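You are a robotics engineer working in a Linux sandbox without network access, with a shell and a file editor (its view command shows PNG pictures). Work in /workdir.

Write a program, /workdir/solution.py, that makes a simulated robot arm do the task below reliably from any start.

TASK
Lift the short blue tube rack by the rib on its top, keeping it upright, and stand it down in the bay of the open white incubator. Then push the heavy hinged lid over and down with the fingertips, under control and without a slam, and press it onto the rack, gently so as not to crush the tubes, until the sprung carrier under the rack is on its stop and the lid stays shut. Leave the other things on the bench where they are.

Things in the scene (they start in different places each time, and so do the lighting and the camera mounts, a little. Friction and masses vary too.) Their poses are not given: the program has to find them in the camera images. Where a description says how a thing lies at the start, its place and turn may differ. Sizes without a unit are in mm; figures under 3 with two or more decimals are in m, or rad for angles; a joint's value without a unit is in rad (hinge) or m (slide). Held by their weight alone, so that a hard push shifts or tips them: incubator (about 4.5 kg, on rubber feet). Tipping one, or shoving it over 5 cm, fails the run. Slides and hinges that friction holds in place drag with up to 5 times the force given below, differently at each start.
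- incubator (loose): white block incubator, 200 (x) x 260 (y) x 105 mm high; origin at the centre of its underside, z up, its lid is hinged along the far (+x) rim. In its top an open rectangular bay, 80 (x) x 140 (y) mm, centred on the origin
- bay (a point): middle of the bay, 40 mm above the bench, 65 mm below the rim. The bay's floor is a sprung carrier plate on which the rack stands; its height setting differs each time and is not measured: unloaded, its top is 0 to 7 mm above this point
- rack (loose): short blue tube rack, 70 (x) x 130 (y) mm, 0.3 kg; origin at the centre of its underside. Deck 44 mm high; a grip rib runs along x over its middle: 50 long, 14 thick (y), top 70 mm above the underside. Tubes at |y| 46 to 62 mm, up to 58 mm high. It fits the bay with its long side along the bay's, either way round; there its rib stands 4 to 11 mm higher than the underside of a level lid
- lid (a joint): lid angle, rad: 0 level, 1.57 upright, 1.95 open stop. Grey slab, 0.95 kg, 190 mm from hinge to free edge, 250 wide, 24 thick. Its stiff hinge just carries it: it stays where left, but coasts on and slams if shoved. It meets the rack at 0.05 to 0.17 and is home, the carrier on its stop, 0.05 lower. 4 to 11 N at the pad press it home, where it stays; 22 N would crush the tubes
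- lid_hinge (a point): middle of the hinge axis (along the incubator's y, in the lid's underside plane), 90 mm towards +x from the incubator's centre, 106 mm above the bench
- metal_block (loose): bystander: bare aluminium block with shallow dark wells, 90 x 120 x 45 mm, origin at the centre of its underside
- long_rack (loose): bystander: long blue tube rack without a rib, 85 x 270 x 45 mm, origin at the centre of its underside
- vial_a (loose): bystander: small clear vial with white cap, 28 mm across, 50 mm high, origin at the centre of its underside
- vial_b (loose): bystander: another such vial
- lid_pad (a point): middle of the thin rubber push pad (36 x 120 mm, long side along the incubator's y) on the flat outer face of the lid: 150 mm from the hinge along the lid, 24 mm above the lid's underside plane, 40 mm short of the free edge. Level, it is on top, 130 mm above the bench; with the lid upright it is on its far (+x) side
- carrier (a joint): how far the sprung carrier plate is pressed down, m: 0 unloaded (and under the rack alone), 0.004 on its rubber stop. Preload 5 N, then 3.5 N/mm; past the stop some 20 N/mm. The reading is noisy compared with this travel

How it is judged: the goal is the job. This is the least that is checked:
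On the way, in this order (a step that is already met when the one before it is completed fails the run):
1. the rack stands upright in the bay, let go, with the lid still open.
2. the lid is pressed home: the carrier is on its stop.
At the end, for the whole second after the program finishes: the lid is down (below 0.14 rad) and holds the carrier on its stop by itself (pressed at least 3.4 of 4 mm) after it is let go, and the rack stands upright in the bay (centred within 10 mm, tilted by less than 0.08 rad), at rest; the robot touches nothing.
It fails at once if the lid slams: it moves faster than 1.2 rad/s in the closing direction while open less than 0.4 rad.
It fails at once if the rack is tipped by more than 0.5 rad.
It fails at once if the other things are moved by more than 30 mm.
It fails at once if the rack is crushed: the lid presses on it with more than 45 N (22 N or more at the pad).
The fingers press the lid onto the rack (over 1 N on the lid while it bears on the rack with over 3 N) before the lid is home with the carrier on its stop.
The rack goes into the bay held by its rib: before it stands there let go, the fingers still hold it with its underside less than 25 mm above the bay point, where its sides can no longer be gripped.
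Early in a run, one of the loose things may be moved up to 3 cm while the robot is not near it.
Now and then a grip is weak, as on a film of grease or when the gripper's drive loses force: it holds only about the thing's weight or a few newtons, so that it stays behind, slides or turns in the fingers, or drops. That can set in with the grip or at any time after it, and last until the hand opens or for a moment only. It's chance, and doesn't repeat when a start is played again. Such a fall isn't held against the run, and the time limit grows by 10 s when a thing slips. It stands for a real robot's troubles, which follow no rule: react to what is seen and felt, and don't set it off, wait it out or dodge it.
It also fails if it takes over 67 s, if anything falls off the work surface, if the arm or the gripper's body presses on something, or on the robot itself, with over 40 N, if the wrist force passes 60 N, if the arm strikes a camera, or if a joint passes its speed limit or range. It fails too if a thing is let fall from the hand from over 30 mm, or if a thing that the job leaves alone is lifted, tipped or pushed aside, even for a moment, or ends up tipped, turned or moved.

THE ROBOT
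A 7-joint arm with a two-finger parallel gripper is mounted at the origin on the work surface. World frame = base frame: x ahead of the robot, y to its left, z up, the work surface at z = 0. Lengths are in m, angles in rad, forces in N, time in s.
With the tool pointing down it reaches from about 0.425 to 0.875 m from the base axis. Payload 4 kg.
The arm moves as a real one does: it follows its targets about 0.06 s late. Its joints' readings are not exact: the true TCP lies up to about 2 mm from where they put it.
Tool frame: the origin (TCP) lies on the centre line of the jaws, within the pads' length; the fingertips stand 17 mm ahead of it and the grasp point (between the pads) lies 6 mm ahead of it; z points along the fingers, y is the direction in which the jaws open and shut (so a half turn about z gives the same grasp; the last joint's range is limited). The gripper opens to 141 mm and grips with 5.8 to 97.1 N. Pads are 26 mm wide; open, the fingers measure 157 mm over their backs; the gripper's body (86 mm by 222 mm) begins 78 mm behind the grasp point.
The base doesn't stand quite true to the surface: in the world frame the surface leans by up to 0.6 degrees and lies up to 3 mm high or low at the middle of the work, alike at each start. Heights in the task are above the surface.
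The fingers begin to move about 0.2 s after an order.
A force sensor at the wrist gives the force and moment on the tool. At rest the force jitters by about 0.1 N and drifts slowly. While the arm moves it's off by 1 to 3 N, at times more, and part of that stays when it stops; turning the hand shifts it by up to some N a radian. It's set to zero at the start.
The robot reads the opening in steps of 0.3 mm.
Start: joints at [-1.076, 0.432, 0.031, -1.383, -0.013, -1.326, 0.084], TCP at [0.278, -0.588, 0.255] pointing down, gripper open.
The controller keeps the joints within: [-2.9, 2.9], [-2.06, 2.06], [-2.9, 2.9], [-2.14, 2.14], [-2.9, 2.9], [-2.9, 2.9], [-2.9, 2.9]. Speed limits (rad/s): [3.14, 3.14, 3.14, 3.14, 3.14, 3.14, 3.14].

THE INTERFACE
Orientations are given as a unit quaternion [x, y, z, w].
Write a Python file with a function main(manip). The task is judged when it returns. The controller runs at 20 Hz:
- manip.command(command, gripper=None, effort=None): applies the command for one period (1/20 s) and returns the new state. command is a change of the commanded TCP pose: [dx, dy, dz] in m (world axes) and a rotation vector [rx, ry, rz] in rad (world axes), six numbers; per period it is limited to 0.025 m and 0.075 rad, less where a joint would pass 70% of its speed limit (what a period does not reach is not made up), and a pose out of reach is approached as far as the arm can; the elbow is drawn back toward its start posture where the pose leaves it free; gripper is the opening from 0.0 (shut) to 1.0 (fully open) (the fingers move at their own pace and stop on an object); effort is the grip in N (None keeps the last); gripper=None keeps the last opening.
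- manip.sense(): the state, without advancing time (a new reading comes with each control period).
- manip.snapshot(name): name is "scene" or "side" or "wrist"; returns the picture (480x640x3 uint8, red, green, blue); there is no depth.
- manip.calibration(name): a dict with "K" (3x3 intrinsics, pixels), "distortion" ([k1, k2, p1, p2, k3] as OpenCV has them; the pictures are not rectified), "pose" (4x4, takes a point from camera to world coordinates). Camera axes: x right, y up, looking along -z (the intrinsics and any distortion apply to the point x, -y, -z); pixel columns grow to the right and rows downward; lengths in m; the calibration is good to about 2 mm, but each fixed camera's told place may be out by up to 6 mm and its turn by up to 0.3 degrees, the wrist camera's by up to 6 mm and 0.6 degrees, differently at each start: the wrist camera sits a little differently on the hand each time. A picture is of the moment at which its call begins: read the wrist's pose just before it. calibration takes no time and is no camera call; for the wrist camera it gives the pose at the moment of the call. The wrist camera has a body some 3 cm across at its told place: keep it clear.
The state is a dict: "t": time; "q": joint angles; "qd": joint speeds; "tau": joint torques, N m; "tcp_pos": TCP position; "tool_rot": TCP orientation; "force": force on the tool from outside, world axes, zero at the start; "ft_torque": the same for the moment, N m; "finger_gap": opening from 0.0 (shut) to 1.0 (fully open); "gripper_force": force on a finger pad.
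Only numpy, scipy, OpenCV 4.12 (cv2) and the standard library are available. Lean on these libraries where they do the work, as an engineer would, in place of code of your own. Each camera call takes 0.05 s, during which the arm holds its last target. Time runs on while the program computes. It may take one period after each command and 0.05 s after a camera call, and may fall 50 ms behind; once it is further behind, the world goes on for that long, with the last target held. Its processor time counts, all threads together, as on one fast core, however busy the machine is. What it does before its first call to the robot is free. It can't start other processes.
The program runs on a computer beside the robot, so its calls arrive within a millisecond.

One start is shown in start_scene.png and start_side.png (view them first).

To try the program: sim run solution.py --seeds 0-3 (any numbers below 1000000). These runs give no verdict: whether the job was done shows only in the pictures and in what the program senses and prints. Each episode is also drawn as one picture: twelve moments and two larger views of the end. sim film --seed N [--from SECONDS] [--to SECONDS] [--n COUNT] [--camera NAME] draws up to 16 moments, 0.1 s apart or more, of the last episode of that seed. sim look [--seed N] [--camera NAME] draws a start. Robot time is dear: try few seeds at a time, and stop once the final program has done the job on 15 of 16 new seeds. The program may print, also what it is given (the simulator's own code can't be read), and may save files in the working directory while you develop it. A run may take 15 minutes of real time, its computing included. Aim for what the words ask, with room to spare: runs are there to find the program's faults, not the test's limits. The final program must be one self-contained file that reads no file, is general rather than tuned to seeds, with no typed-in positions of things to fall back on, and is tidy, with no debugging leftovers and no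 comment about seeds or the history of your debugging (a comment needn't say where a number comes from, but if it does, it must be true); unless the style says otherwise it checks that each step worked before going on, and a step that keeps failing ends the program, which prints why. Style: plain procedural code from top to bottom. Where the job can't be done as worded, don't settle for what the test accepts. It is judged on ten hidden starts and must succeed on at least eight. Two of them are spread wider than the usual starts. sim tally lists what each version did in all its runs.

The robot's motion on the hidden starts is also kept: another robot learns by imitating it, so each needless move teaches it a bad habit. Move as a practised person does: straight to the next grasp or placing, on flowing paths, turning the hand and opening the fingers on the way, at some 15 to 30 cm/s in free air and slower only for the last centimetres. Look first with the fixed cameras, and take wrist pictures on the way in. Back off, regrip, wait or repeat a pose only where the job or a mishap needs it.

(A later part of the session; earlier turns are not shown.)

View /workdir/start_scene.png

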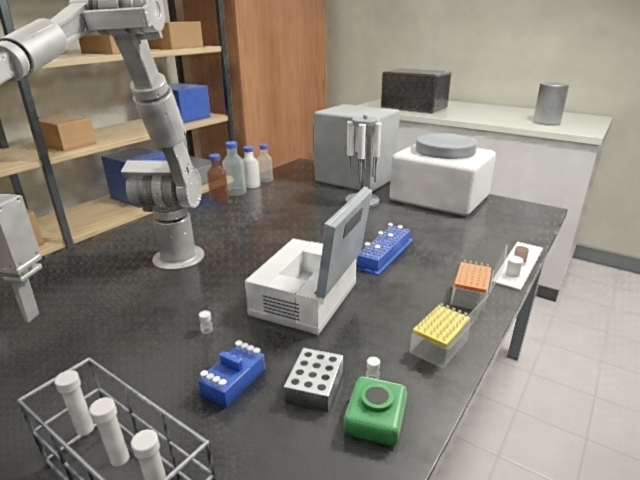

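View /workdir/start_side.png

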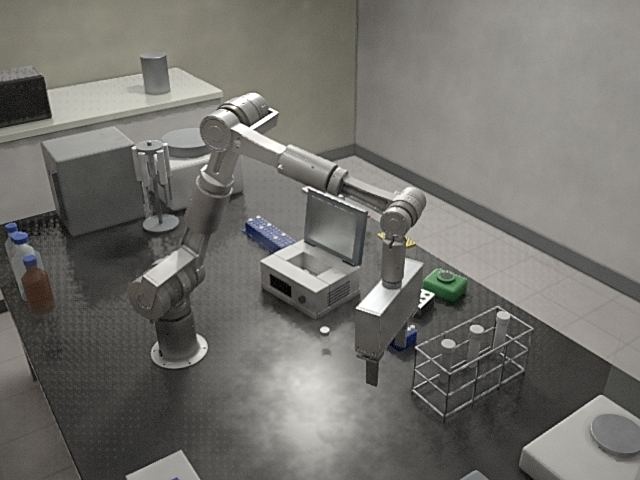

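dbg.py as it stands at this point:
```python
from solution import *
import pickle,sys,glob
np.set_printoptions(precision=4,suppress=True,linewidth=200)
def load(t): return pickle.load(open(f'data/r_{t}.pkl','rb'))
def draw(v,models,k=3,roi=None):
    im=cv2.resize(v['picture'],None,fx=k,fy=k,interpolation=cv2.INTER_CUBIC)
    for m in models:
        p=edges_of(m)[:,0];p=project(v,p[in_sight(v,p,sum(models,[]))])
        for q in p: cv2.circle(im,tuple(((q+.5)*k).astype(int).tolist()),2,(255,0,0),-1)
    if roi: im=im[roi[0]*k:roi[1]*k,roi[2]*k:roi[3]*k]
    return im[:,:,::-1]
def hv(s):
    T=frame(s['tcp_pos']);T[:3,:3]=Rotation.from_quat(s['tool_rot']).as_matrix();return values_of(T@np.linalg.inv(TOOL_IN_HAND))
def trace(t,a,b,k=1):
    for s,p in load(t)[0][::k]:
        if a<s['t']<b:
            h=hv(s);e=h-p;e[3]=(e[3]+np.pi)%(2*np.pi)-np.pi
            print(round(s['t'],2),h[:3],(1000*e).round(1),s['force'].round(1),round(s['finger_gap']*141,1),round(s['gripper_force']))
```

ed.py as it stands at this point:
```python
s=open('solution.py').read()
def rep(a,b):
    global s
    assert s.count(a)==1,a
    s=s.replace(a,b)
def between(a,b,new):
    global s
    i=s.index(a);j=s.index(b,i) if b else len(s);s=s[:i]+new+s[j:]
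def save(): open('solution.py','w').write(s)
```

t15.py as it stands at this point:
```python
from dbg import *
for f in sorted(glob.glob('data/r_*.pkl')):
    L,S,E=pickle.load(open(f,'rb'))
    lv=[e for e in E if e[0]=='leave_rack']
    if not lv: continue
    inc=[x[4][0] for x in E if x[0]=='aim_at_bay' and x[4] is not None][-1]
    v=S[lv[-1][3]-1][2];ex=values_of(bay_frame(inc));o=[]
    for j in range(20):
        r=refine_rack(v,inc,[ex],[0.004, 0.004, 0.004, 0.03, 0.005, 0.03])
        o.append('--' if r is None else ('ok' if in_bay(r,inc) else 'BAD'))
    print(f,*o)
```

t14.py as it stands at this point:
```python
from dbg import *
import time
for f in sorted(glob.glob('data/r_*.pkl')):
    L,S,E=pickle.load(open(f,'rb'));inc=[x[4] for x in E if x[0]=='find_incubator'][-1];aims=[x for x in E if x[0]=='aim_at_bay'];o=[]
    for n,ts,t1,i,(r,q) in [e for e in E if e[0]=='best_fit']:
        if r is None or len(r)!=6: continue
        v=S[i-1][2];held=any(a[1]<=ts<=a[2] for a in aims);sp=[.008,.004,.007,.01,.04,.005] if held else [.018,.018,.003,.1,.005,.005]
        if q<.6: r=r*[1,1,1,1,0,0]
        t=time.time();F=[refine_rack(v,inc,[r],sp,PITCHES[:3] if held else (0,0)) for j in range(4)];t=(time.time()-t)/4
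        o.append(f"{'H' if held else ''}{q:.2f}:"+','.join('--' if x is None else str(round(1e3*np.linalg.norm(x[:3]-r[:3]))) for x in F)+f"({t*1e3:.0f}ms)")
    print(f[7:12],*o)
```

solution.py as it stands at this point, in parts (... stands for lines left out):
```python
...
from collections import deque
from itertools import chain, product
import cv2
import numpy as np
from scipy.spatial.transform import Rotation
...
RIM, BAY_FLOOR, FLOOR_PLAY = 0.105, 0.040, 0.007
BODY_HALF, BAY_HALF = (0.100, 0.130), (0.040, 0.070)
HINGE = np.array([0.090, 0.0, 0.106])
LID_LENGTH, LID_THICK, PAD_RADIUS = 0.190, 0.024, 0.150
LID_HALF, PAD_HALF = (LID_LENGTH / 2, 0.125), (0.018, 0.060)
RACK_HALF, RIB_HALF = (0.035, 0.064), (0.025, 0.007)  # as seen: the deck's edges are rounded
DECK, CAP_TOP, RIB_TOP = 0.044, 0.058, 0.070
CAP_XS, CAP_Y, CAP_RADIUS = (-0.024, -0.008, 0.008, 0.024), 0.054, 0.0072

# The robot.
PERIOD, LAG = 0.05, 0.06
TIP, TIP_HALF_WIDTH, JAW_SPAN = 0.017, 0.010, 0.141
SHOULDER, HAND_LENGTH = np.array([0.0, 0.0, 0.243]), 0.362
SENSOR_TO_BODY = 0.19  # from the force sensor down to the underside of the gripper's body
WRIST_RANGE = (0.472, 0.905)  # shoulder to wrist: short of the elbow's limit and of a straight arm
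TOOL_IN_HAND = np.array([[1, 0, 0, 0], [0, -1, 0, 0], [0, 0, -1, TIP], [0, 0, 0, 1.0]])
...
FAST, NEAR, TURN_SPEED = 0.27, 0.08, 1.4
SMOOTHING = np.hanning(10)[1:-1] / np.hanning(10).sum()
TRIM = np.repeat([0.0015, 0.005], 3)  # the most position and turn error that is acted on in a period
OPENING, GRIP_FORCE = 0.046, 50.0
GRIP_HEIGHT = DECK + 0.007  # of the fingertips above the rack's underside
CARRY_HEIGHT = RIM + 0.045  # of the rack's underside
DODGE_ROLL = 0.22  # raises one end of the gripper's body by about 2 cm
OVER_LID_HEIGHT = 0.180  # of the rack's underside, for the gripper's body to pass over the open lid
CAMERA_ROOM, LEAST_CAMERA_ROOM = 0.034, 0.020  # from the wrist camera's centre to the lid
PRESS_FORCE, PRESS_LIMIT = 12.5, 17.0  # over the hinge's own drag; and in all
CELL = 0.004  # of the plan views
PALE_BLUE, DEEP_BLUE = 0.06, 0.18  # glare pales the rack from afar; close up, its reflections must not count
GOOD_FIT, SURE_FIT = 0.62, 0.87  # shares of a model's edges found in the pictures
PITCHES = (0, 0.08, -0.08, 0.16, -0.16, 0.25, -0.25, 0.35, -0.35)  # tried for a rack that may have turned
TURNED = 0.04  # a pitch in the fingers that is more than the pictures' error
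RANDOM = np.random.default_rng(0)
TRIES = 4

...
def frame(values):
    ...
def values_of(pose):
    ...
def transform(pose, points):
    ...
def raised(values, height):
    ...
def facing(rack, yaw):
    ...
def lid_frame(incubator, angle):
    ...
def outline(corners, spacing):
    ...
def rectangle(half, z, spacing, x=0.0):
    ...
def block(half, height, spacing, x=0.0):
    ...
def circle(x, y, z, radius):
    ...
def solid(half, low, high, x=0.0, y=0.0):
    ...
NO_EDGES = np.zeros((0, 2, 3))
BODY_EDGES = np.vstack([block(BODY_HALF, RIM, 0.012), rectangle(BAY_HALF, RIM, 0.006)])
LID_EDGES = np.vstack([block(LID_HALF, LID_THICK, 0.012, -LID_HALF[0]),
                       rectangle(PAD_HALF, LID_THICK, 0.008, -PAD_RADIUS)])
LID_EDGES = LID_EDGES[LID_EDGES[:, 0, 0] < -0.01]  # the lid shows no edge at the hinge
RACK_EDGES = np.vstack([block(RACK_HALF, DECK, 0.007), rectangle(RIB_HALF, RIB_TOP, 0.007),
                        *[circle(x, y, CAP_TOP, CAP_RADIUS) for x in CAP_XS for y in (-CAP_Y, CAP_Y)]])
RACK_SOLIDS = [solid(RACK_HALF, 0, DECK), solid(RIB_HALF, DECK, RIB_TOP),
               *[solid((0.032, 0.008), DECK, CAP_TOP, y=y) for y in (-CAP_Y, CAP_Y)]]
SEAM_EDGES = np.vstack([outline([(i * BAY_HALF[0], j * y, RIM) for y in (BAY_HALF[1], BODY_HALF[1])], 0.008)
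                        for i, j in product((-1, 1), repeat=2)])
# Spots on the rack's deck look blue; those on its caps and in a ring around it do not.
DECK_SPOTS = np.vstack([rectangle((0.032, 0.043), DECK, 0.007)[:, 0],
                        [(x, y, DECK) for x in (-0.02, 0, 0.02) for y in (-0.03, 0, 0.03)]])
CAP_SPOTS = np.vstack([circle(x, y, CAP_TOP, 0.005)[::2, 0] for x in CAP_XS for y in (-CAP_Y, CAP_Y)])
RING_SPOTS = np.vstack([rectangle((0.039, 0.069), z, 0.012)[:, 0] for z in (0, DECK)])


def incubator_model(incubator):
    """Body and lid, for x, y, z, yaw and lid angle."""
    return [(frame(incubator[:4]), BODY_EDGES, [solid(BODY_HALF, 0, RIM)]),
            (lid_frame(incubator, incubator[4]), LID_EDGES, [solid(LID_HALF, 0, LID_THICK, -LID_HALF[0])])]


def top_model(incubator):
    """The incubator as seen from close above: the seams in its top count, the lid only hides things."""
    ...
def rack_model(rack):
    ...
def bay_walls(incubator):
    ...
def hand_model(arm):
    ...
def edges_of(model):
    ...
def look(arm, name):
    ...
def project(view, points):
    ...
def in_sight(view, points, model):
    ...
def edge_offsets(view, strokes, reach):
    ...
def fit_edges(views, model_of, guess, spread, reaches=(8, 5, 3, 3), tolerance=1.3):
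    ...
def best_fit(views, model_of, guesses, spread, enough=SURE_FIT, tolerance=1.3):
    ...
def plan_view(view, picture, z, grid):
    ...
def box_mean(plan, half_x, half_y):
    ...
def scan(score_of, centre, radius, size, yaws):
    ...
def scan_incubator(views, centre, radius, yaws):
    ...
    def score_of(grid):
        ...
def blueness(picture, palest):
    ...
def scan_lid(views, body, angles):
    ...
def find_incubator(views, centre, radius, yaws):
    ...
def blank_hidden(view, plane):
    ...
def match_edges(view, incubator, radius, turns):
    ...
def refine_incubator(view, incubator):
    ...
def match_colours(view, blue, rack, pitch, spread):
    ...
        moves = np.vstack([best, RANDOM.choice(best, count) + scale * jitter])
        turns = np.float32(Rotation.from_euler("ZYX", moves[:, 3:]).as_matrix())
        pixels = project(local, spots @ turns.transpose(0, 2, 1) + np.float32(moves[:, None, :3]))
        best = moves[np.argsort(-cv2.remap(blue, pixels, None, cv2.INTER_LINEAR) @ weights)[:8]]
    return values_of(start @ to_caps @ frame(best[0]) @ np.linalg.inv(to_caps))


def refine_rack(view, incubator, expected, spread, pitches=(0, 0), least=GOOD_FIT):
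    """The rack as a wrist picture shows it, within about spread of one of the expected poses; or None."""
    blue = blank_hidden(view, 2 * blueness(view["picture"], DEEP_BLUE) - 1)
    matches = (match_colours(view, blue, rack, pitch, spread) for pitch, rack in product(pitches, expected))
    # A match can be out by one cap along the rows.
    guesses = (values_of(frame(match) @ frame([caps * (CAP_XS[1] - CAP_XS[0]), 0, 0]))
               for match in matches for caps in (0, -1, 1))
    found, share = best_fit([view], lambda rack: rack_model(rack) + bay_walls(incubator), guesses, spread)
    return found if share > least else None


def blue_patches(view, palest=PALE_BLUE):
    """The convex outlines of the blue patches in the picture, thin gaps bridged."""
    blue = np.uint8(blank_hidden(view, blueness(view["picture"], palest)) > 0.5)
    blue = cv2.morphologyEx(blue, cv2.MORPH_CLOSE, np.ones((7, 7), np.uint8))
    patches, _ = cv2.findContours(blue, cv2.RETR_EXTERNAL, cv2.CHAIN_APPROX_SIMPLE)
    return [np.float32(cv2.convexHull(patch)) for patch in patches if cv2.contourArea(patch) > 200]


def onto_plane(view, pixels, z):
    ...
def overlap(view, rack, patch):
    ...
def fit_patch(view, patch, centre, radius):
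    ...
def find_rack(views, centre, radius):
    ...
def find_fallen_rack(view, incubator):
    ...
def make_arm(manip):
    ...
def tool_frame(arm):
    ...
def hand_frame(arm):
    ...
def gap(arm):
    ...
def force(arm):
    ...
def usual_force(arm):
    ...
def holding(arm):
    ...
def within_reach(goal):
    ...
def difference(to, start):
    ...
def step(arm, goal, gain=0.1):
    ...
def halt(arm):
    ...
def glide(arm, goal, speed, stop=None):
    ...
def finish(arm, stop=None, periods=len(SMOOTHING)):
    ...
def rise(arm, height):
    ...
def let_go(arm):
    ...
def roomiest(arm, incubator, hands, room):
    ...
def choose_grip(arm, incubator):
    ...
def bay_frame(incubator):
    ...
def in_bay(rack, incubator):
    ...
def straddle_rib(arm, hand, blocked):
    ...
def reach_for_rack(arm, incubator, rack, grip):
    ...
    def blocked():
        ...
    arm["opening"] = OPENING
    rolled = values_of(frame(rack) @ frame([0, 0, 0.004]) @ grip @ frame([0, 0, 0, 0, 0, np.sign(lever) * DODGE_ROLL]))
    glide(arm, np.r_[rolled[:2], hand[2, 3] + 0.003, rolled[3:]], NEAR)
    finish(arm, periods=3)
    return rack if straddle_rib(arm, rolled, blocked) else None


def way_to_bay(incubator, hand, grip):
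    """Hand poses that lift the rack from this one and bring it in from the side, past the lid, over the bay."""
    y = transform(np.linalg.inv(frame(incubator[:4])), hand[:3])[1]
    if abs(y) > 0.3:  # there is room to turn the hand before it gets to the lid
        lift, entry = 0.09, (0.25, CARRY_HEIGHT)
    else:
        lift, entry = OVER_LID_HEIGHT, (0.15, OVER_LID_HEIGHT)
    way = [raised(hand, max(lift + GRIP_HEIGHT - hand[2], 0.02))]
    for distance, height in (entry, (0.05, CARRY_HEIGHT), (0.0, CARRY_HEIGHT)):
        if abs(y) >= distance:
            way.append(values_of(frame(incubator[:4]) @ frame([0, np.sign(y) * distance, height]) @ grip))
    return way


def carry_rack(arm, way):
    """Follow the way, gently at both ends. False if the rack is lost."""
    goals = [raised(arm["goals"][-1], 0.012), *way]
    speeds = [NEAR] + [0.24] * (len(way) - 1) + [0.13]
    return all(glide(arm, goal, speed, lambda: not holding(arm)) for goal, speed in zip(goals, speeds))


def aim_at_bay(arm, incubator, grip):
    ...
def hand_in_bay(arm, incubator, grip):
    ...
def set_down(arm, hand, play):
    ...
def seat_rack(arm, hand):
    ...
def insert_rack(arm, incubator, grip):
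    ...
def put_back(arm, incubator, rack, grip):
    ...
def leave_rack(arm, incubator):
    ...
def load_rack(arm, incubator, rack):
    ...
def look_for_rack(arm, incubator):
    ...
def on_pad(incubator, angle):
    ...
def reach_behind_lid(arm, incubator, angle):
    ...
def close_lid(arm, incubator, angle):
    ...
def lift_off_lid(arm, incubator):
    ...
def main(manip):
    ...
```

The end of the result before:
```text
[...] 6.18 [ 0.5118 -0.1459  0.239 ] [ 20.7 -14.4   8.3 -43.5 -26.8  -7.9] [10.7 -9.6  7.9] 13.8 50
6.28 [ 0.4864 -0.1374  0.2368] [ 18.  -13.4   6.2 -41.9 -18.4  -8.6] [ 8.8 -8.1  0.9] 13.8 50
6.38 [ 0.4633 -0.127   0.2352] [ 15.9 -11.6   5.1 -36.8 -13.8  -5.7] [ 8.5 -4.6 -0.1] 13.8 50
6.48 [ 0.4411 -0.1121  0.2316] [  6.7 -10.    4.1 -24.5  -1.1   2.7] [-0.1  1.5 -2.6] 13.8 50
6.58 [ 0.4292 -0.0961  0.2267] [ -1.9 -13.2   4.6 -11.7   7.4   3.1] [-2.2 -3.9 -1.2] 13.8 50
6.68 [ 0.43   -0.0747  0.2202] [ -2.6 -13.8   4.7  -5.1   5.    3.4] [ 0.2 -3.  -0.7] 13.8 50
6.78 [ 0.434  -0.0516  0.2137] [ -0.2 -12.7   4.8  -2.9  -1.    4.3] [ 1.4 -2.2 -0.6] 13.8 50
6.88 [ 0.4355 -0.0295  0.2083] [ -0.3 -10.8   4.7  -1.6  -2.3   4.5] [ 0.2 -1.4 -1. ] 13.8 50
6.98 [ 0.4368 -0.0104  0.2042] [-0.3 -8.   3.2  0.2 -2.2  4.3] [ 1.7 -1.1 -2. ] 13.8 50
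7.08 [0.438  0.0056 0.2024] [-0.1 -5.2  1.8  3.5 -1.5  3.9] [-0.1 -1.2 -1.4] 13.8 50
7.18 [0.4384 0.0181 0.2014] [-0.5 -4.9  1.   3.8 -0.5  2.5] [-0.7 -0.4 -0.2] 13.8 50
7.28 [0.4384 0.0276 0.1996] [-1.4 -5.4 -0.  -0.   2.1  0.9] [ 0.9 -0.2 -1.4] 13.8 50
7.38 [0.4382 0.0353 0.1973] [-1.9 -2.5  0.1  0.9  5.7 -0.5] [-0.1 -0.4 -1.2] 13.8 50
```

```bash
cd /workdir && cat > t16.py <<'E'
from dbg import *
class M:
    def __init__(s,d):s.d=d
    def sense(s):return s.d['s']
    def calibration(s,n):return s.d[n][0]
    def snapshot(s,n):return s.d[n][1]
R=[]
for k,f in enumerate(sorted(glob.glob('data/g*.pkl'))):
    arm=make_arm(M(pickle.load(open(f,'rb'))));V=[look(arm,n) for n in('scene','side')];c=np.array([.55,0])
    inc=find_incubator(V,c,.32,np.arange(-.72,.73,.06));r=find_rack(V,c,.52);R.append((inc,r))
for t in ['715d3','f0b1d']:
    E=load(t)[2];R.append(([e[4] for e in E if e[0]=='find_incubator'][0],[e[4] for e in E if e[0]=='find_rack'][0]))
pickle.dump((R,arm['camera']),open('data/starts.pkl','wb'));print(arm['camera'])
o=[]
for inc,r in R:
    r=facing(r,np.arctan2(r[1],r[0]));l=values_of(np.linalg.inv(frame(inc[:4]))@frame(r));o.append(np.r_[l[[0,1,3]],inc[[0,1,3,4]],r[[0,1,3]]])
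o=np.array(o);print(o[np.argsort(-o[:,1])].round(3))
E
OMP_NUM_THREADS=1 python3 t16.py
python3 - <<'E'
from dbg import *
L,S,E=load('d9009');lv=[e for e in E if e[0]=='leave_rack'];print(lv,[e for e in E if e[0]=='best_fit'][-3:])
v=S[lv[-1][3]-1][2]
cv2.imwrite('pics/o.png',np.hstack([v['picture'][:,:,::-1]]+[cv2.cvtColor(np.uint8(255*blueness(v['picture'],p)),cv2.COLOR_GRAY2BGR) for p in (.06,.18)]))
E
```

View /workdir/pics/o.png

```text
[ 0.0783 -0.0041  0.1955]
[[ 0.127 -0.198 -1.446  0.482 -0.026 -0.043  1.781  0.601 -0.229 -1.489]
 [ 0.153 -0.208 -1.495  0.526 -0.035 -0.061  1.612  0.666 -0.251 -1.557]
 [ 0.124 -0.219 -1.713  0.445 -0.031  0.004  1.75   0.57  -0.249 -1.709]
 [ 0.128 -0.221 -1.747  0.463 -0.031 -0.009  1.778  0.59  -0.253 -1.756]
 [ 0.229 -0.229 -0.608  0.445  0.048 -0.076  1.821  0.656 -0.199 -0.684]
 [-0.238 -0.235 -0.394  0.549  0.035  0.186  1.635  0.358 -0.239 -0.208]
 [ 0.074 -0.241 -0.739  0.507 -0.098  0.132  1.744  0.611 -0.327 -0.607]
 [ 0.058 -0.263  0.93   0.432 -0.045  0.028  1.631  0.497 -0.306  0.958]
 [ 0.184 -0.263  1.015  0.457  0.051  0.045  1.837  0.653 -0.203  1.059]
 [-0.056 -0.266 -0.034  0.562 -0.018  0.176  1.628  0.554 -0.29   0.141]
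 [-0.071 -0.269  0.985  0.508 -0.021 -0.112  1.796  0.408 -0.281  0.873]
 [-0.138 -0.282 -2.049  0.551 -0.089  0.06   1.725  0.431 -0.379 -1.989]
 [ 0.032 -0.282 -0.542  0.544  0.018 -0.16   1.756  0.531 -0.266 -0.703]
 [ 0.088 -0.295 -1.177  0.474  0.081 -0.102  1.747  0.532 -0.222 -1.279]
 [ 0.101 -0.3   -1.301  0.469 -0.005  0.038  1.807  0.582 -0.3   -1.264]
 [-0.028 -0.3   -1.694  0.507 -0.022  0.072  1.769  0.5   -0.324 -1.622]
 [ 0.02  -0.31  -0.873  0.527 -0.025  0.074  1.637  0.569 -0.333 -0.8  ]
 [ 0.179 -0.311 -1.739  0.444  0.044 -0.098  1.638  0.591 -0.283 -1.837]
 [-0.039 -0.328 -1.572  0.474 -0.048  0.181  1.639  0.494 -0.377 -1.39 ]
 [ 0.062 -0.353 -0.944  0.512  0.048 -0.049  1.846  0.557 -0.307 -0.992]
 [ 0.196 -0.356 -0.785  0.473  0.034 -0.175  1.767  0.604 -0.351 -0.961]
 [ 0.107 -0.357 -1.957  0.442  0.112  0.03   1.626  0.559 -0.242 -1.927]
 [ 0.06  -0.36   0.938  0.48   0.165 -0.171  1.757  0.478 -0.2    0.767]
 [ 0.021 -0.366  0.735  0.411  0.155 -0.074  1.838  0.404 -0.212  0.661]
 [-0.027 -0.366  0.828  0.495  0.055  0.064  1.728  0.491 -0.312  0.891]
 [ 0.133 -0.367 -2.016  0.476 -0.002 -0.143  1.733  0.556 -0.384 -2.159]
 [ 0.142 -0.367  0.35   0.451  0.102 -0.071  1.778  0.566 -0.275  0.279]
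 [-0.053 -0.37   0.703  0.544 -0.015 -0.189  1.646  0.423 -0.368  0.514]
 [-0.048 -0.373  0.056  0.52  -0.039  0.073  1.678  0.499 -0.415  0.129]
 [ 0.066 -0.375 -1.922  0.567  0.018 -0.163  1.757  0.571 -0.363 -2.085]
 [-0.156 -0.378 -1.527  0.534 -0.008  0.051  1.835  0.397 -0.394 -1.476]
 [-0.049 -0.379 -1.454  0.534 -0.012 -0.197  1.802  0.411 -0.375 -1.651]
 [ 0.032 -0.389 -0.123  0.475  0.047  0.082  1.686  0.538 -0.339 -0.041]
 [-0.09  -0.39  -1.742  0.506  0.057  0.14   1.814  0.471 -0.342 -1.602]
 [-0.187 -0.41  -1.705  0.538  0.095  0.006  1.705  0.354 -0.316 -1.699]
 [ 0.043 -0.418  0.057  0.441  0.14   0.046  1.77   0.503 -0.276  0.103]
 [ 0.061 -0.422  1.081  0.468  0.205 -0.112  1.686  0.482 -0.221  0.97 ]
 [-0.113 -0.43  -1.896  0.57   0.071  0.126  1.727  0.512 -0.371 -1.77 ]
 [ 0.277 -0.431 -0.56   0.416  0.127 -0.159  1.842  0.622 -0.343 -0.719]
 [-0.085 -0.434 -0.385  0.57   0.092 -0.199  1.739  0.401 -0.317 -0.584]
 [ 0.079 -0.444 -0.264  0.445  0.15   0.106  1.773  0.571 -0.283 -0.158]
 [ 0.155 -0.461 -0.961  0.488  0.135 -0.104  1.728  0.594 -0.34  -1.065]
 [-0.061 -0.464  0.35   0.446  0.057  0.087  1.809  0.425 -0.41   0.436]
 [-0.012 -0.464  0.357  0.485  0.111  0.111  1.823  0.525 -0.352  0.468]
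 [ 0.218 -0.476 -1.493  0.463  0.164 -0.075  1.753  0.644 -0.326 -1.568]
 [ 0.162 -0.482  1.059  0.518  0.135 -0.155  1.776  0.604 -0.366  0.904]
 [-0.109 -0.486 -0.834  0.578  0.089 -0.084  1.624  0.428 -0.385 -0.918]
 [-0.046 -0.516  0.107  0.451  0.13   0.187  1.667  0.502 -0.385  0.294]
 [-0.035 -0.519 -1.414  0.503  0.143  0.13   1.815  0.535 -0.377 -1.284]
 [-0.046 -0.522  0.2    0.413  0.127  0.18   1.68   0.462 -0.395  0.379]
 [-0.064 -0.558 -2.047  0.525  0.217 -0.19   1.628  0.357 -0.319 -2.237]]
[('leave_rack', 8.6167, 9.4667, 8, np.True_)] [('best_fit', 6.8667, 6.8667, 7, (array([0.4468, 0.1364, 0.0028, 0.1059, 1.7736]), np.float64(0.9634146341463414))), ('best_fit', 9.4167, 9.4167, 8, (array([ 0.4478,  0.1364,  0.0503,  0.1018, -0.0042,  0.007 ]), np.float64(0.7788461538461539))), ('best_fit', 15.7167, 15.7667, 9, (array([0.4455, 0.1362, 0.0012, 0.1154, 0.063 ]), np.float64(0.759493670886076)))]
```

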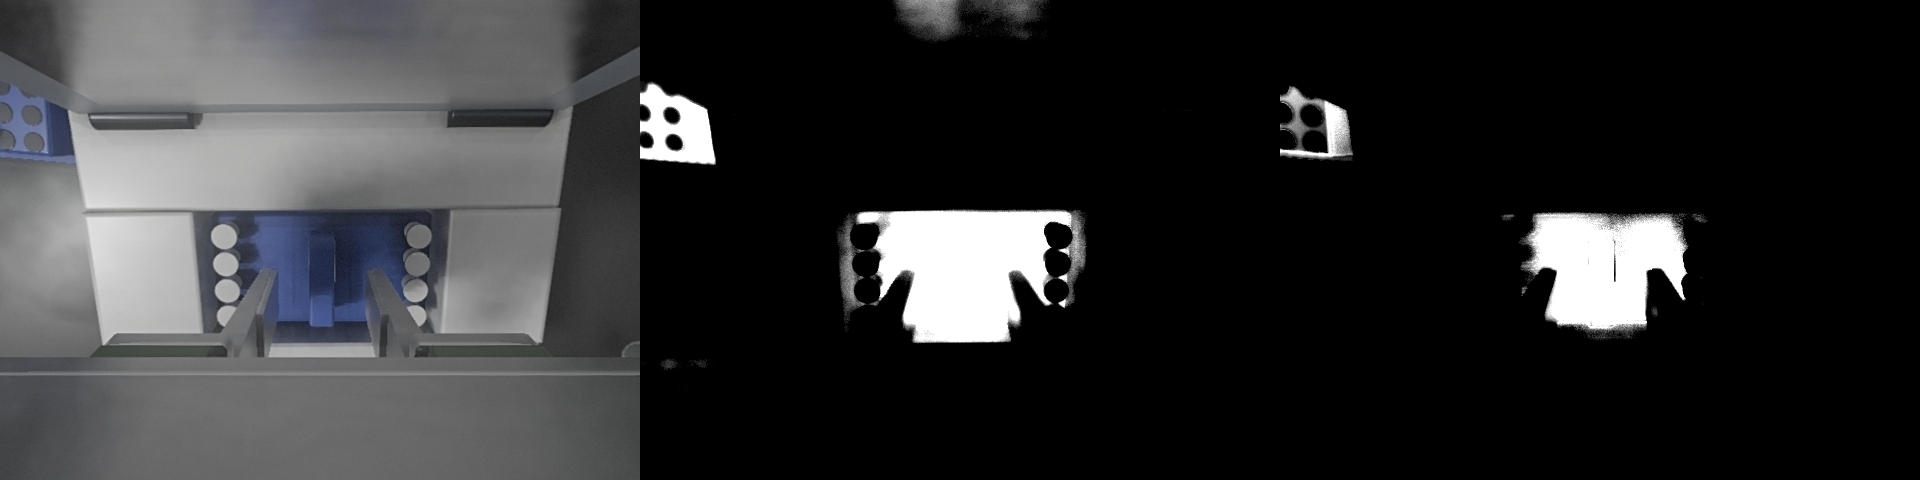

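```bash
cd /workdir && python3 - <<'E'
from ed import *
between('def refine_rack(','def blue_patches','''def refine_rack(view, incubator, expected, spread, pitches=(0,), least=GOOD_FIT):
    """The rack as a wrist picture shows it, within about spread of one of the expected poses; or None."""
    # A colour match can be out by one cap along the rows.
    slips = [slip for slip in (0, -CAP_SPACING, CAP_SPACING) if abs(slip) < 3 * spread[0]]
    best = None, least
    for palest in (DEEP_BLUE, PALE_BLUE):
        blue = blank_hidden(view, 2 * blueness(view["picture"], palest) - 1)
        matches = (match_colours(view, blue, rack, pitch, spread) for pitch, rack in product(pitches, expected))
        guesses = (values_of(frame(match) @ frame([slip, 0, 0])) for match in matches for slip in slips)
        fit = best_fit([view], lambda rack: rack_model(rack) + bay_walls(incubator), guesses, spread)
        best = max(best, fit, key=lambda fit: fit[1])
        if best[1] > 0.78:
            break
    return best[0]


''')
rep('''CAP_XS, CAP_Y, CAP_RADIUS = (-0.024, -0.008, 0.008, 0.024), 0.054, 0.0072
''','''CAP_SPACING, CAP_Y, CAP_RADIUS = 0.016, 0.054, 0.0072
CAP_XS = CAP_SPACING * (np.arange(4) - 1.5)
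''')
rep('''PALE_BLUE, DEEP_BLUE = 0.06, 0.18  # glare pales the rack from afar; close up, its reflections must not count''',
'''PALE_BLUE, DEEP_BLUE = 0.06, 0.18  # the rack in glare or shade is only pale blue, but so are its reflections''')
rep('''OVER_LID_HEIGHT = 0.180  # of the rack's underside, for the gripper's body to pass over the open lid
''','''LIFTS = (0.09, CARRY_HEIGHT, 0.2)  # of its underside: over small things; over the rim; the gripper over the lid
CARRY_ROOM = 0.04  # from the rack and the gripper to the incubator and its lid
''')
rep('''

def incubator_model(incubator):''','''# Points that outline the gripper's body and the rack, for keeping them clear of things.
GRIPPER_POINTS = block((0.043, 0.111), 0.08, 0.025)[:, 0] + [0, 0, 0.089]
RACK_POINTS = block(RACK_HALF, CAP_TOP, 0.015)[:, 0]


def incubator_model(incubator):''')
between('def way_to_bay(','def carry_rack','''def way_cost(incubator, way, grip):
    """The length of a way through these hand poses, and much more if it passes too near the incubator or its lid."""
    way = np.array(way)
    way[:, 3] = np.unwrap(way[:, 3])
    hands = np.linspace(way[:-1], way[1:], 10).reshape(-1, 6)
    points = np.vstack([GRIPPER_POINTS, transform(np.linalg.inv(grip), RACK_POINTS)])
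    swept = points @ Rotation.from_euler("ZYX", hands[:, 3:]).as_matrix().transpose(0, 2, 1) + hands[:, None, :3]
    room = CARRY_ROOM
    for pose, _, [(low, high)] in incubator_model(incubator):
        local = transform(np.linalg.inv(pose), swept)
        room = min(room, np.linalg.norm(local - np.clip(local, low, high), axis=2).min())
    length = way[0, 2] + np.linalg.norm(np.diff(way[:, :3], axis=0), axis=1).sum()
    return length + 20 * (CARRY_ROOM - room)


def way_to_bay(incubator, hand, grip):
    """Hand poses that lift the rack from this one and bring it in from the side, round the lid, over the bay."""
    body = frame(incubator[:4])
    y = transform(np.linalg.inv(body), hand[:3])[1]

    def beside_bay(distance, height=CARRY_HEIGHT):
        return values_of(body @ frame([0, np.sign(y) * distance, height]) @ grip)

    ending = [beside_bay(min(abs(y), 0.05)), beside_bay(0)]
    ways = []
    for lift in LIFTS:
        lifted = raised(hand, max(lift + GRIP_HEIGHT - hand[2], 0.02))
        ways.append([lifted, *ending])
        ways += [[lifted, beside_bay(out, max(lift, CARRY_HEIGHT)), *ending] for out in np.arange(0.15, 0.36, 0.05)]
    return min(ways, key=lambda way: way_cost(incubator, way, grip))


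''')
save()
E
grep -n "RING_SPOTS = " -A6 solution.py
sed -i 's/PITCHES\[:3\] if held else (0,0)/PITCHES[:3] if held else (0,)/' t14.py
cat > t17.py <<'E'
from dbg import *
import time,solution
R,cam=pickle.load(open('data/starts.pkl','rb'))
def room(inc,way,grip):
    P=[];way=np.array(way);way[:,3]=np.unwrap(way[:,3])
    for a,b in zip(way,way[1:]):
        n=max(1,round(max(np.linalg.norm((b-a)[:3])/.24,np.linalg.norm((b-a)[3:])/1.4)/.05));P+=list(np.linspace(a,b,n+1)[1:])
    P=np.array([way[0]]*8+P+[way[-1]]*8);Q=np.array([SMOOTHING@P[i:i+8] for i in range(len(P)-7)]);Q=Q[Q[:,2]>.12]
    pts=np.vstack([GRIPPER_POINTS,transform(np.linalg.inv(grip),RACK_POINTS)]);sw=np.vstack([transform(frame(q),pts) for q in Q]);o=[]
    for pose,_,[(lo,hi)] in incubator_model(inc):
        l=transform(np.linalg.inv(pose),sw);o.append(np.linalg.norm(l-np.clip(l,lo,hi),axis=1).min())
    return np.array(o),len(Q)*.05
o=[]
for inc,r in R:
    r=facing(r,np.arctan2(r[1],r[0]));g=choose_grip({'camera':cam},inc);h=values_of(frame(r)@g);t=time.time();w=way_to_bay(inc,h,g);t=time.time()-t
    B=np.linalg.inv(frame(inc[:4]));l=values_of(B@frame(r));rm,T=room(inc,[h]+w,g)
    o.append(np.r_[l[[0,1,3]],w[0][2]-.051,transform(B,w[1][:3])[1],rm,T,t])
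o=np.array(o);print(o[np.argsort(-o[:,1])].round(3))
E
export OMP_NUM_THREADS=1; python3 t17.py; python3 t14.py; python3 t15.py
```

```text
139:RING_SPOTS = np.vstack([rectangle((0.039, 0.069), z, 0.012)[:, 0] for z in (0, DECK)])
140-# Points that outline the gripper's body and the rack, for keeping them clear of things.
141-GRIPPER_POINTS = block((0.043, 0.111), 0.08, 0.025)[:, 0] + [0, 0, 0.089]
142-RACK_POINTS = block(RACK_HALF, CAP_TOP, 0.015)[:, 0]
143-
144-
145-def incubator_model(incubator):
[[ 0.127 -0.198 -1.446  0.2   -0.3    0.036  0.028  3.1    0.01 ]
 [ 0.153 -0.208 -1.495  0.2   -0.3    0.045  0.028  3.1    0.011]
 [ 0.124 -0.219 -1.713  0.2   -0.25   0.045  0.043  3.05   0.01 ]
 [ 0.128 -0.221 -1.747  0.2   -0.25   0.045  0.045  3.1    0.011]
 [ 0.229 -0.229 -0.608  0.2   -0.25   0.045  0.038  2.8    0.011]
 [-0.238 -0.235 -0.394  0.15  -0.05   0.045  0.058  2.     0.01 ]
 [ 0.074 -0.241 -0.739  0.2   -0.2    0.041  0.005  2.2    0.01 ]
 [ 0.058 -0.263  0.93   0.09  -0.25   0.045  0.058  2.05   0.01 ]
 [ 0.184 -0.263  1.015  0.09  -0.25   0.045  0.042  2.2    0.01 ]
 [-0.056 -0.266 -0.034  0.15  -0.05   0.045  0.057  1.7    0.014]
 [-0.071 -0.269  0.985  0.15  -0.05   0.045  0.063  1.7    0.011]
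 [-0.138 -0.282 -2.049  0.15  -0.05   0.045  0.061  2.2    0.012]
 [ 0.032 -0.282 -0.542  0.09  -0.25   0.045  0.057  1.8    0.01 ]
 [ 0.088 -0.295 -1.177  0.09  -0.25   0.045  0.047  2.25   0.01 ]
 [ 0.101 -0.3   -1.301  0.09  -0.25   0.045  0.05   2.35   0.011]
 [-0.028 -0.3   -1.694  0.09  -0.25   0.045  0.063  2.6    0.01 ]
 [ 0.02  -0.31  -0.873  0.09  -0.25   0.045  0.054  2.     0.011]
 [ 0.179 -0.311 -1.739  0.09  -0.3    0.045  0.058  2.85   0.011]
 [-0.039 -0.328 -1.572  0.09  -0.2    0.041  0.04   2.25   0.01 ]
 [ 0.062 -0.353 -0.944  0.09  -0.2    0.042  0.055  1.9    0.011]
 [ 0.196 -0.356 -0.785  0.09  -0.25   0.045  0.052  2.35   0.01 ]
 [ 0.107 -0.357 -1.957  0.09  -0.25   0.045  0.047  2.8    0.011]
 [ 0.06  -0.36   0.938  0.09  -0.2    0.042  0.062  1.9    0.01 ]
 [ 0.021 -0.366  0.735  0.09  -0.2    0.043  0.065  1.9    0.01 ]
 [-0.027 -0.366  0.828  0.09  -0.2    0.042  0.061  1.9    0.01 ]
 [ 0.133 -0.367 -2.016  0.09  -0.25   0.045  0.055  2.85   0.01 ]
 [ 0.142 -0.367  0.35   0.09  -0.2    0.043  0.049  2.15   0.013]
 [-0.053 -0.37   0.703  0.09  -0.2    0.043  0.058  2.     0.011]
 [-0.048 -0.373  0.056  0.09  -0.2    0.043  0.059  2.     0.01 ]
 [ 0.066 -0.375 -1.922  0.09  -0.25   0.045  0.062  2.75   0.01 ]
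 [-0.156 -0.378 -1.527  0.09  -0.2    0.043  0.065  2.3    0.01 ]
 [-0.049 -0.379 -1.454  0.09  -0.2    0.043  0.063  2.25   0.011]
 [ 0.032 -0.389 -0.123  0.09  -0.2    0.043  0.059  2.     0.01 ]
 [-0.09  -0.39  -1.742  0.09  -0.2    0.043  0.064  2.45   0.01 ]
 [-0.187 -0.41  -1.705  0.09  -0.2    0.043  0.06   2.35   0.01 ]
 [ 0.043 -0.418  0.057  0.09  -0.2    0.044  0.062  2.15   0.01 ]
 [ 0.061 -0.422  1.081  0.09  -0.2    0.043  0.06   2.2    0.01 ]
 [-0.113 -0.43  -1.896  0.09  -0.2    0.044  0.061  2.55   0.01 ]
 [ 0.277 -0.431 -0.56   0.09  -0.25   0.045  0.063  2.8    0.01 ]
 [-0.085 -0.434 -0.385  0.09  -0.2    0.044  0.062  2.25   0.011]
 [ 0.079 -0.444 -0.264  0.09  -0.2    0.044  0.062  2.25   0.01 ]
 [ 0.155 -0.461 -0.961  0.09  -0.25   0.045  0.061  2.5    0.01 ]
 [-0.061 -0.464  0.35   0.09  -0.2    0.044  0.064  2.35   0.011]
 [-0.012 -0.464  0.357  0.09  -0.2    0.044  0.064  2.35   0.01 ]
 [ 0.218 -0.476 -1.493  0.09  -0.2    0.044  0.031  2.65   0.013]
 [ 0.162 -0.482  1.059  0.09  -0.2    0.044  0.062  2.6    0.01 ]
 [-0.109 -0.486 -0.834  0.09  -0.2    0.044  0.057  2.45   0.011]
 [-0.046 -0.516  0.107  0.09  -0.2    0.044  0.059  2.5    0.01 ]
 [-0.035 -0.519 -1.414  0.09  -0.2    0.044  0.064  2.5    0.01 ]
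 [-0.046 -0.522  0.2    0.09  -0.2    0.044  0.059  2.6    0.011]
 [-0.064 -0.558 -2.047  0.09  -0.2    0.044  0.05   2.7    0.01 ]]
144fa 0.93:0,0,0,0(23ms) 0.91:1,0,0,1(23ms) 0.89:1,1,1,1(36ms) 0.61:1,1,1,1(22ms) 0.92:0,0,0,0(22ms) 0.87:1,1,1,1(22ms) 0.89:0,0,0,0(24ms) H0.93:0,0,0,0(22ms) 0.75:4,2,4,4(66ms)
3f791 0.86:0,0,0,0(35ms) 0.85:1,1,1,1(34ms) H0.87:0,0,0,0(22ms) H0.81:0,0,0,0(88ms) 0.81:0,0,0,0(36ms) 0.76:1,0,0,0(72ms) 0.88:0,0,0,0(33ms) H0.85:0,0,0,0(94ms) 0.90:0,0,0,0(24ms)
41a5d 0.81:1,1,1,1(33ms) 0.84:0,0,0,0(32ms) H0.89:0,0,0,0(27ms) 0.94:0,0,0,0(20ms)
4429e 0.95:0,0,0,0(24ms) 0.97:1,0,0,0(24ms) H0.90:0,0,0,0(23ms) 0.89:0,1,0,0(28ms)
4f7fc 0.84:1,1,1,1(36ms) 0.83:0,1,0,0(34ms) H0.89:0,0,0,0(21ms) 0.87:1,0,0,0(42ms)
6aa2e 0.83:0,1,0,1(39ms) 0.81:0,0,0,0(38ms) H0.89:0,1,2,1(92ms) 0.94:0,1,0,0(31ms)
data/r_144fa.pkl ok ok ok ok ok ok ok ok ok ok ok ok ok ok ok ok ok ok ok ok
data/r_3f791.pkl ok ok ok ok ok ok ok ok ok ok ok ok ok ok ok ok ok ok ok ok
data/r_41a5d.pkl ok ok ok ok ok ok ok ok ok ok ok ok ok ok ok ok ok ok ok ok
data/r_4429e.pkl ok ok ok ok ok ok ok ok ok ok ok ok ok ok ok ok ok ok ok ok
data/r_4f7fc.pkl ok ok ok ok ok ok ok ok ok ok ok ok ok ok ok ok ok ok ok ok
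data/r_6aa2e.pkl ok ok ok ok ok ok ok ok ok ok ok ok ok ok ok ok ok ok ok ok
data/r_83c83.pkl ok ok ok ok ok ok ok ok ok ok ok ok ok ok ok ok ok ok ok ok
data/r_8b354.pkl ok ok ok ok ok ok ok ok ok ok ok ok ok ok ok ok ok ok ok ok
data/r_9c828.pkl ok ok ok ok ok ok ok ok ok ok ok ok ok ok ok ok ok ok ok ok
data/r_d9009.pkl ok ok ok ok -- ok ok ok ok ok ok ok ok ok ok ok ok ok ok ok
data/r_db540.pkl ok ok ok ok ok ok ok ok ok ok ok ok ok ok ok ok ok ok ok ok
data/r_e0eb1.pkl ok ok ok ok ok ok ok ok ok ok ok ok ok ok ok ok ok ok ok ok
data/r_f0b1d.pkl ok ok ok ok ok ok ok ok ok ok ok ok ok ok ok ok ok ok ok ok
Traceback (most recent call last):
  File "/workdir/t14.py", line 9, in <module>
    t=time.time();F=[refine_rack(v,inc,[r],sp,PITCHES[:3] if held else (0,)) for j in range(4)];t=(time.time()-t)/4
                     ~~~~~~~~~~~^^^^^^^^^^^^^^^^^^^^^^^^^^^^^^^^^^^^^^^^^^^^
  File "/workdir/solution.py", line 419, in refine_rack
    fit = best_fit([view], lambda rack: rack_model(rack) + bay_walls(incubator), guesses, spread)
  File "/workdir/solution.py", line 270, in best_fit
    best = max(best, fit_edges(views, model_of, guess, spread, tolerance=tolerance), key=lambda fit: fit[1])
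                     ~~~~~~~~~^^^^^^^^^^^^^^^^^^^^^^^^^^^^^^^^^^^^^^^^^^^^^^^^^^^^^
  File "/workdir/solution.py", line 240, in fit_edges
    model = model_of(values)
  File "/workdir/solution.py", line 419, in <lambda>
    fit = best_fit([view], lambda rack: rack_model(rack) + bay_walls(incubator), guesses, spread)
                                                           ~~~~~~~~~^^^^^^^^^^^
  File "/workdir/solution.py", line 165, in bay_walls
    return [(frame(incubator[:4]), NO_EDGES, walls)]
                   ~~~~~~~~~^^^^
TypeError: 'NoneType' object is not subscriptable
```

```bash
cd /workdir && python3 - <<'E'
from dbg import *
for s,p in load('f0b1d')[0]:
    if 2.3<s['t']<5: print(round(s['t'],2),hv(s).round(3),s['force'].round(1),round(s['finger_gap']*141,1),round(s['gripper_force']))
R,cam=pickle.load(open('data/starts.pkl','rb'));fs=sorted(glob.glob('data/g*.pkl'))
for k,(inc,r) in enumerate(R):
    l=values_of(np.linalg.inv(frame(inc[:4]))@frame(r))
    if l[1]>-.27: print(k,fs[k] if k<len(fs) else '',l[:2])
E
cat grab.py; ls -lt --time-style=full-iso data/g*.pkl | head -50 | awk '{print $7,$9}' | tr '\n' ' '
```

```text
2.33 [ 0.497 -0.409  0.103  0.133 -0.02   0.004] [-1.1  1.3  1.1] 46.0 0
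2.38 [ 0.498 -0.409  0.099  0.135 -0.023 -0.   ] [-0.3 -0.3  2. ] 46.0 0
2.43 [ 0.499 -0.409  0.094  0.136 -0.026 -0.001] [ 0.8  0.2 -0.1] 46.0 0
2.48 [ 0.497 -0.409  0.089  0.134 -0.023 -0.   ] [-0.1  0.1 -0.4] 46.0 0
2.53 [ 0.494 -0.409  0.084  0.132 -0.019  0.002] [-0.1 -0.1 -0.6] 46.0 0
2.58 [ 0.492 -0.41   0.08   0.129 -0.018  0.003] [-1.2  0.1 -1. ] 46.0 0
2.63 [ 0.491 -0.411  0.077  0.127 -0.018  0.002] [-0.5 -0.7 -0.4] 46.0 0
2.68 [ 0.49  -0.413  0.075  0.124 -0.019  0.001] [ 0.  -0.4  0.8] 46.0 0
2.73 [ 0.489 -0.414  0.072  0.122 -0.019  0.001] [-0.6 -0.8 -0.1] 46.0 0
2.78 [ 0.488 -0.415  0.069  0.12  -0.019 -0.001] [-1.6 -0.7  0.5] 46.0 0
2.83 [ 0.489 -0.416  0.067  0.119 -0.019 -0.002] [-3.2  2.8 11.1] 46.0 0
2.88 [ 0.49  -0.416  0.067  0.115 -0.019 -0.007] [-4.3  4.3 16. ] 46.0 0
2.93 [ 0.49  -0.417  0.066  0.117 -0.018 -0.011] [-5.   4.3 14.1] 46.0 0
2.98 [ 0.49  -0.417  0.065  0.116 -0.02  -0.019] [-3.   4.5 14.5] 46.0 0
3.03 [ 0.491 -0.419  0.063  0.114 -0.025 -0.038] [ 1.9 -4.4  1.4] 46.0 0
3.08 [ 0.488 -0.416  0.062  0.114 -0.019 -0.064] [-0.7 -0.7 -1.2] 46.0 0
3.13 [ 0.487 -0.414  0.062  0.113 -0.015 -0.101] [-1.9 -0.2  0.1] 46.0 0
3.18 [ 0.489 -0.411  0.063  0.116 -0.016 -0.141] [-2.1 -1.8  1.5] 46.0 0
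3.23 [ 0.493 -0.407  0.065  0.125 -0.017 -0.175] [-1.9 -1.3  0.4] 46.0 0
3.28 [ 0.496 -0.403  0.065  0.132 -0.021 -0.195] [2.  3.3 0.2] 46.0 0
3.33 [ 0.496 -0.404  0.065  0.132 -0.021 -0.206] [ 0.2  0.8 -0.1] 46.0 0
3.38 [ 0.494 -0.406  0.065  0.131 -0.02  -0.212] [-0.9  0.5 -0.4] 46.0 0
3.43 [ 0.494 -0.408  0.065  0.129 -0.022 -0.217] [-0.5  0.4  1.6] 46.0 0
3.48 [ 0.494 -0.41   0.064  0.128 -0.024 -0.22 ] [ 0.3 -0.3  1. ] 46.0 0
3.53 [ 0.493 -0.411  0.061  0.127 -0.024 -0.221] [-0.2  0.   0.4] 46.0 0
3.58 [ 0.492 -0.412  0.059  0.125 -0.023 -0.221] [-0.2 -0.5 -0.2] 46.0 0
3.63 [ 0.491 -0.412  0.057  0.124 -0.022 -0.221] [-0.3 -0.2 -0.4] 46.0 0
3.68 [ 0.49  -0.413  0.056  0.123 -0.021 -0.221] [-0.5  0.2 -0.5] 46.0 0
3.73 [ 0.489 -0.414  0.055  0.122 -0.02  -0.221] [-0.2 -0.5 -0. ] 42.9 0
3.88 [ 0.49  -0.413  0.054  0.126 -0.02  -0.22 ] [-0.6  0.   0.4] 23.5 0
3.93 [ 0.491 -0.413  0.055  0.128 -0.02  -0.221] [ 1.3 -1.2  6.6] 16.9 45
3.98 [ 0.491 -0.412  0.055  0.128 -0.02  -0.221] [-0.9 -2.4  7.4] 16.3 49
4.03 [ 0.491 -0.412  0.055  0.128 -0.021 -0.221] [-1.6 -2.8  6.2] 16.3 48
4.08 [ 0.491 -0.412  0.055  0.129 -0.02  -0.216] [-1.  -2.7  3.8] 16.3 47
4.13 [ 0.491 -0.411  0.056  0.129 -0.02  -0.205] [-1.4 -3.5  2.9] 15.8 47
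4.18 [ 0.491 -0.41   0.057  0.13  -0.018 -0.186] [-2.2 -3.4  1.9] 15.2 48
4.23 [ 0.491 -0.408  0.06   0.135 -0.016 -0.16 ] [-2.  -1.4  0.3] 14.4 49
4.28 [ 0.492 -0.405  0.063  0.142 -0.015 -0.127] [-0.7  1.  -3. ] 13.8 49
4.33 [ 0.493 -0.405  0.066  0.142 -0.017 -0.093] [ 0.7  0.5 -4.4] 13.8 50
4.38 [ 0.492 -0.406  0.071  0.14  -0.018 -0.063] [ 0.3 -0.2 -3.3] 13.8 50
4.43 [ 0.491 -0.408  0.075  0.136 -0.019 -0.037] [-0.2 -0.3 -2.8] 13.8 50
4.48 [ 0.489 -0.412  0.08   0.13  -0.018 -0.021] [-0.9 -1.4 -2.4] 13.8 50
4.53 [ 0.486 -0.414  0.085  0.125 -0.016 -0.011] [-1.5 -2.9 -0.5] 13.8 50
4.58 [ 0.485 -0.414  0.089  0.124 -0.013 -0.003] [-0.9 -1.6 -4.8] 13.8 50
4.63 [ 0.486 -0.411  0.095  0.127 -0.012  0.004] [-2.3 -0.6 -3.6] 13.8 50
4.68 [ 0.488 -0.408  0.104  0.131 -0.014  0.007] [ 0.5  1.1 -3.1] 13.8 50
4.73 [ 0.49  -0.407  0.114  0.134 -0.016  0.005] [-0.  -0.3 -2.3] 13.8 50
4.78 [ 0.492 -0.405  0.125  0.132 -0.02   0.001] [ 2.4 -2.1 -1.3] 13.8 50
4.83 [ 0.492 -0.402  0.134  0.125 -0.021 -0.001] [ 1.4 -2.  -2.1] 13.8 50
4.88 [ 0.491 -0.396  0.143  0.116 -0.018 -0.001] [-2.1 -3.5 -3.1] 13.8 50
4.93 [ 0.493 -0.387  0.151  0.111 -0.018 -0.002] [-1.9 -2.  -1.6] 13.8 50
4.98 [ 0.498 -0.375  0.157  0.108 -0.022 -0.003] [-1.1 -1.9 -2. ] 13.8 50
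17 data/g1799225059969.pkl [ 0.1532 -0.2077]
20 data/g1799225060491.pkl [ 0.1235 -0.2188]
24 data/g1799225065969.pkl [ 0.1285 -0.221 ]
29 data/g1799225075755.pkl [ 0.1274 -0.1983]
36 data/g1799225081302.pkl [ 0.0736 -0.2415]
37 data/g1799225085984.pkl [-0.238  -0.2345]
39 data/g1799225086296.pkl [ 0.1839 -0.2632]
44 data/g1799225091530.pkl [-0.0705 -0.2693]
46 data/g1799225095889.pkl [-0.0561 -0.2655]
47 data/g1799225096137.pkl [ 0.0577 -0.2626]
49  [ 0.2289 -0.2293]
import numpy as np, cv2, pickle, time
def main(manip):
    s=manip.sense()
    d={'s':s}
    for n in ['scene','side','wrist']:
        c=manip.calibration(n); im=manip.snapshot(n); d[n]=(c,im)
    tag=int(time.time()*1000)
    pickle.dump(d,open(f'/workdir/data/g{tag}.pkl','wb'))
08:44:56.641901655 data/g1799225096643.pkl 08:44:56.138374657 data/g1799225096137.pkl 08:44:55.889559587 data/g1799225095889.pkl 08:44:55.857567479 data/g1799225095856.pkl 08:44:51.531414242 data/g1799225091530.pkl 08:44:51.201901395 data/g1799225091198.pkl 08:44:50.961901383 data/g1799225090959.pkl 08:44:50.929901382 data/g1799225090924.pkl 08:44:46.499435814 data/g1799225086498.pkl 08:44:46.297901160 data/g1799225086296.pkl 08:44:46.109901151 data/g1799225086106.pkl 08:44:45.989901145 data/g1799225085984.pkl 08:44:41.305900921 data/g1799225081302.pkl 08:44:41.169900915 data/g1799225081167.pkl 08:44:41.147252379 data/g1799225081146.pkl 08:44:40.757900895 data/g1799225080755.pkl 08:44:36.295171589 data/g1799225076294.pkl 08:44:36.110094223 data/g1799225076109.pkl 08:44:36.007230210 data/g1799225076006.pkl 08:44:35.755501545 data/g1799225075755.pkl 08:44:31.074766050 data/g1799225071074.pkl 08:44:30.744552368 data/g1799225070744.pkl 08:44:30.685900414 data/g1799225070683.pkl 08:44:30.461900403 data/g1799225070463.pkl 08:44:25.969900188 data/g1799225065969.pkl 08:44:25.594881774 data/g1799225065594.pkl 08:44:25.570088367 data/g1799225065569.pkl 08:44:25.017900143 data/g1799225065014.pkl 08:44:20.489899926 data/g1799225060491.pkl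 08:44:20.317899918 data/g1799225060317.pkl 08:44:20.273899916 data/g1799225060272.pkl 08:44:19.969899901 data/g1799225059969.pkl 08:44:15.562959275 data/g1799225055562.pkl 08:44:15.341899680 data/g1799225055340.pkl 08:44:15.177899672 data/g1799225055179.pkl 08:44:15.145899671 data/g1799225055145.pkl 08:44:10.304214349 data/g1799225050303.pkl 08:08:44.889227159 data/g1799222924888.pkl 08:08:44.729700511 data/g1799222924729.pkl 08:08:43.763557821 data/g1799222923763.pkl 08:08:41.637907404 data/g1799222921637.pkl 08:08:41.502175242 data/g1799222921501.pkl 08:08:41.370245395 data/g1799222921369.pkl 08:08:40.218994790 data/g1799222920218.pkl 08:08:37.450463234 data/g1799222917450.pkl 08:08:37.307442611 data/g1799222917307.pkl 08:08:37.281797468 data/g1799222917279.pkl 08:08:36.602600801 data/g1799222916602.pkl 08:08:20.380151928 data/g1799222900379.pkl
```

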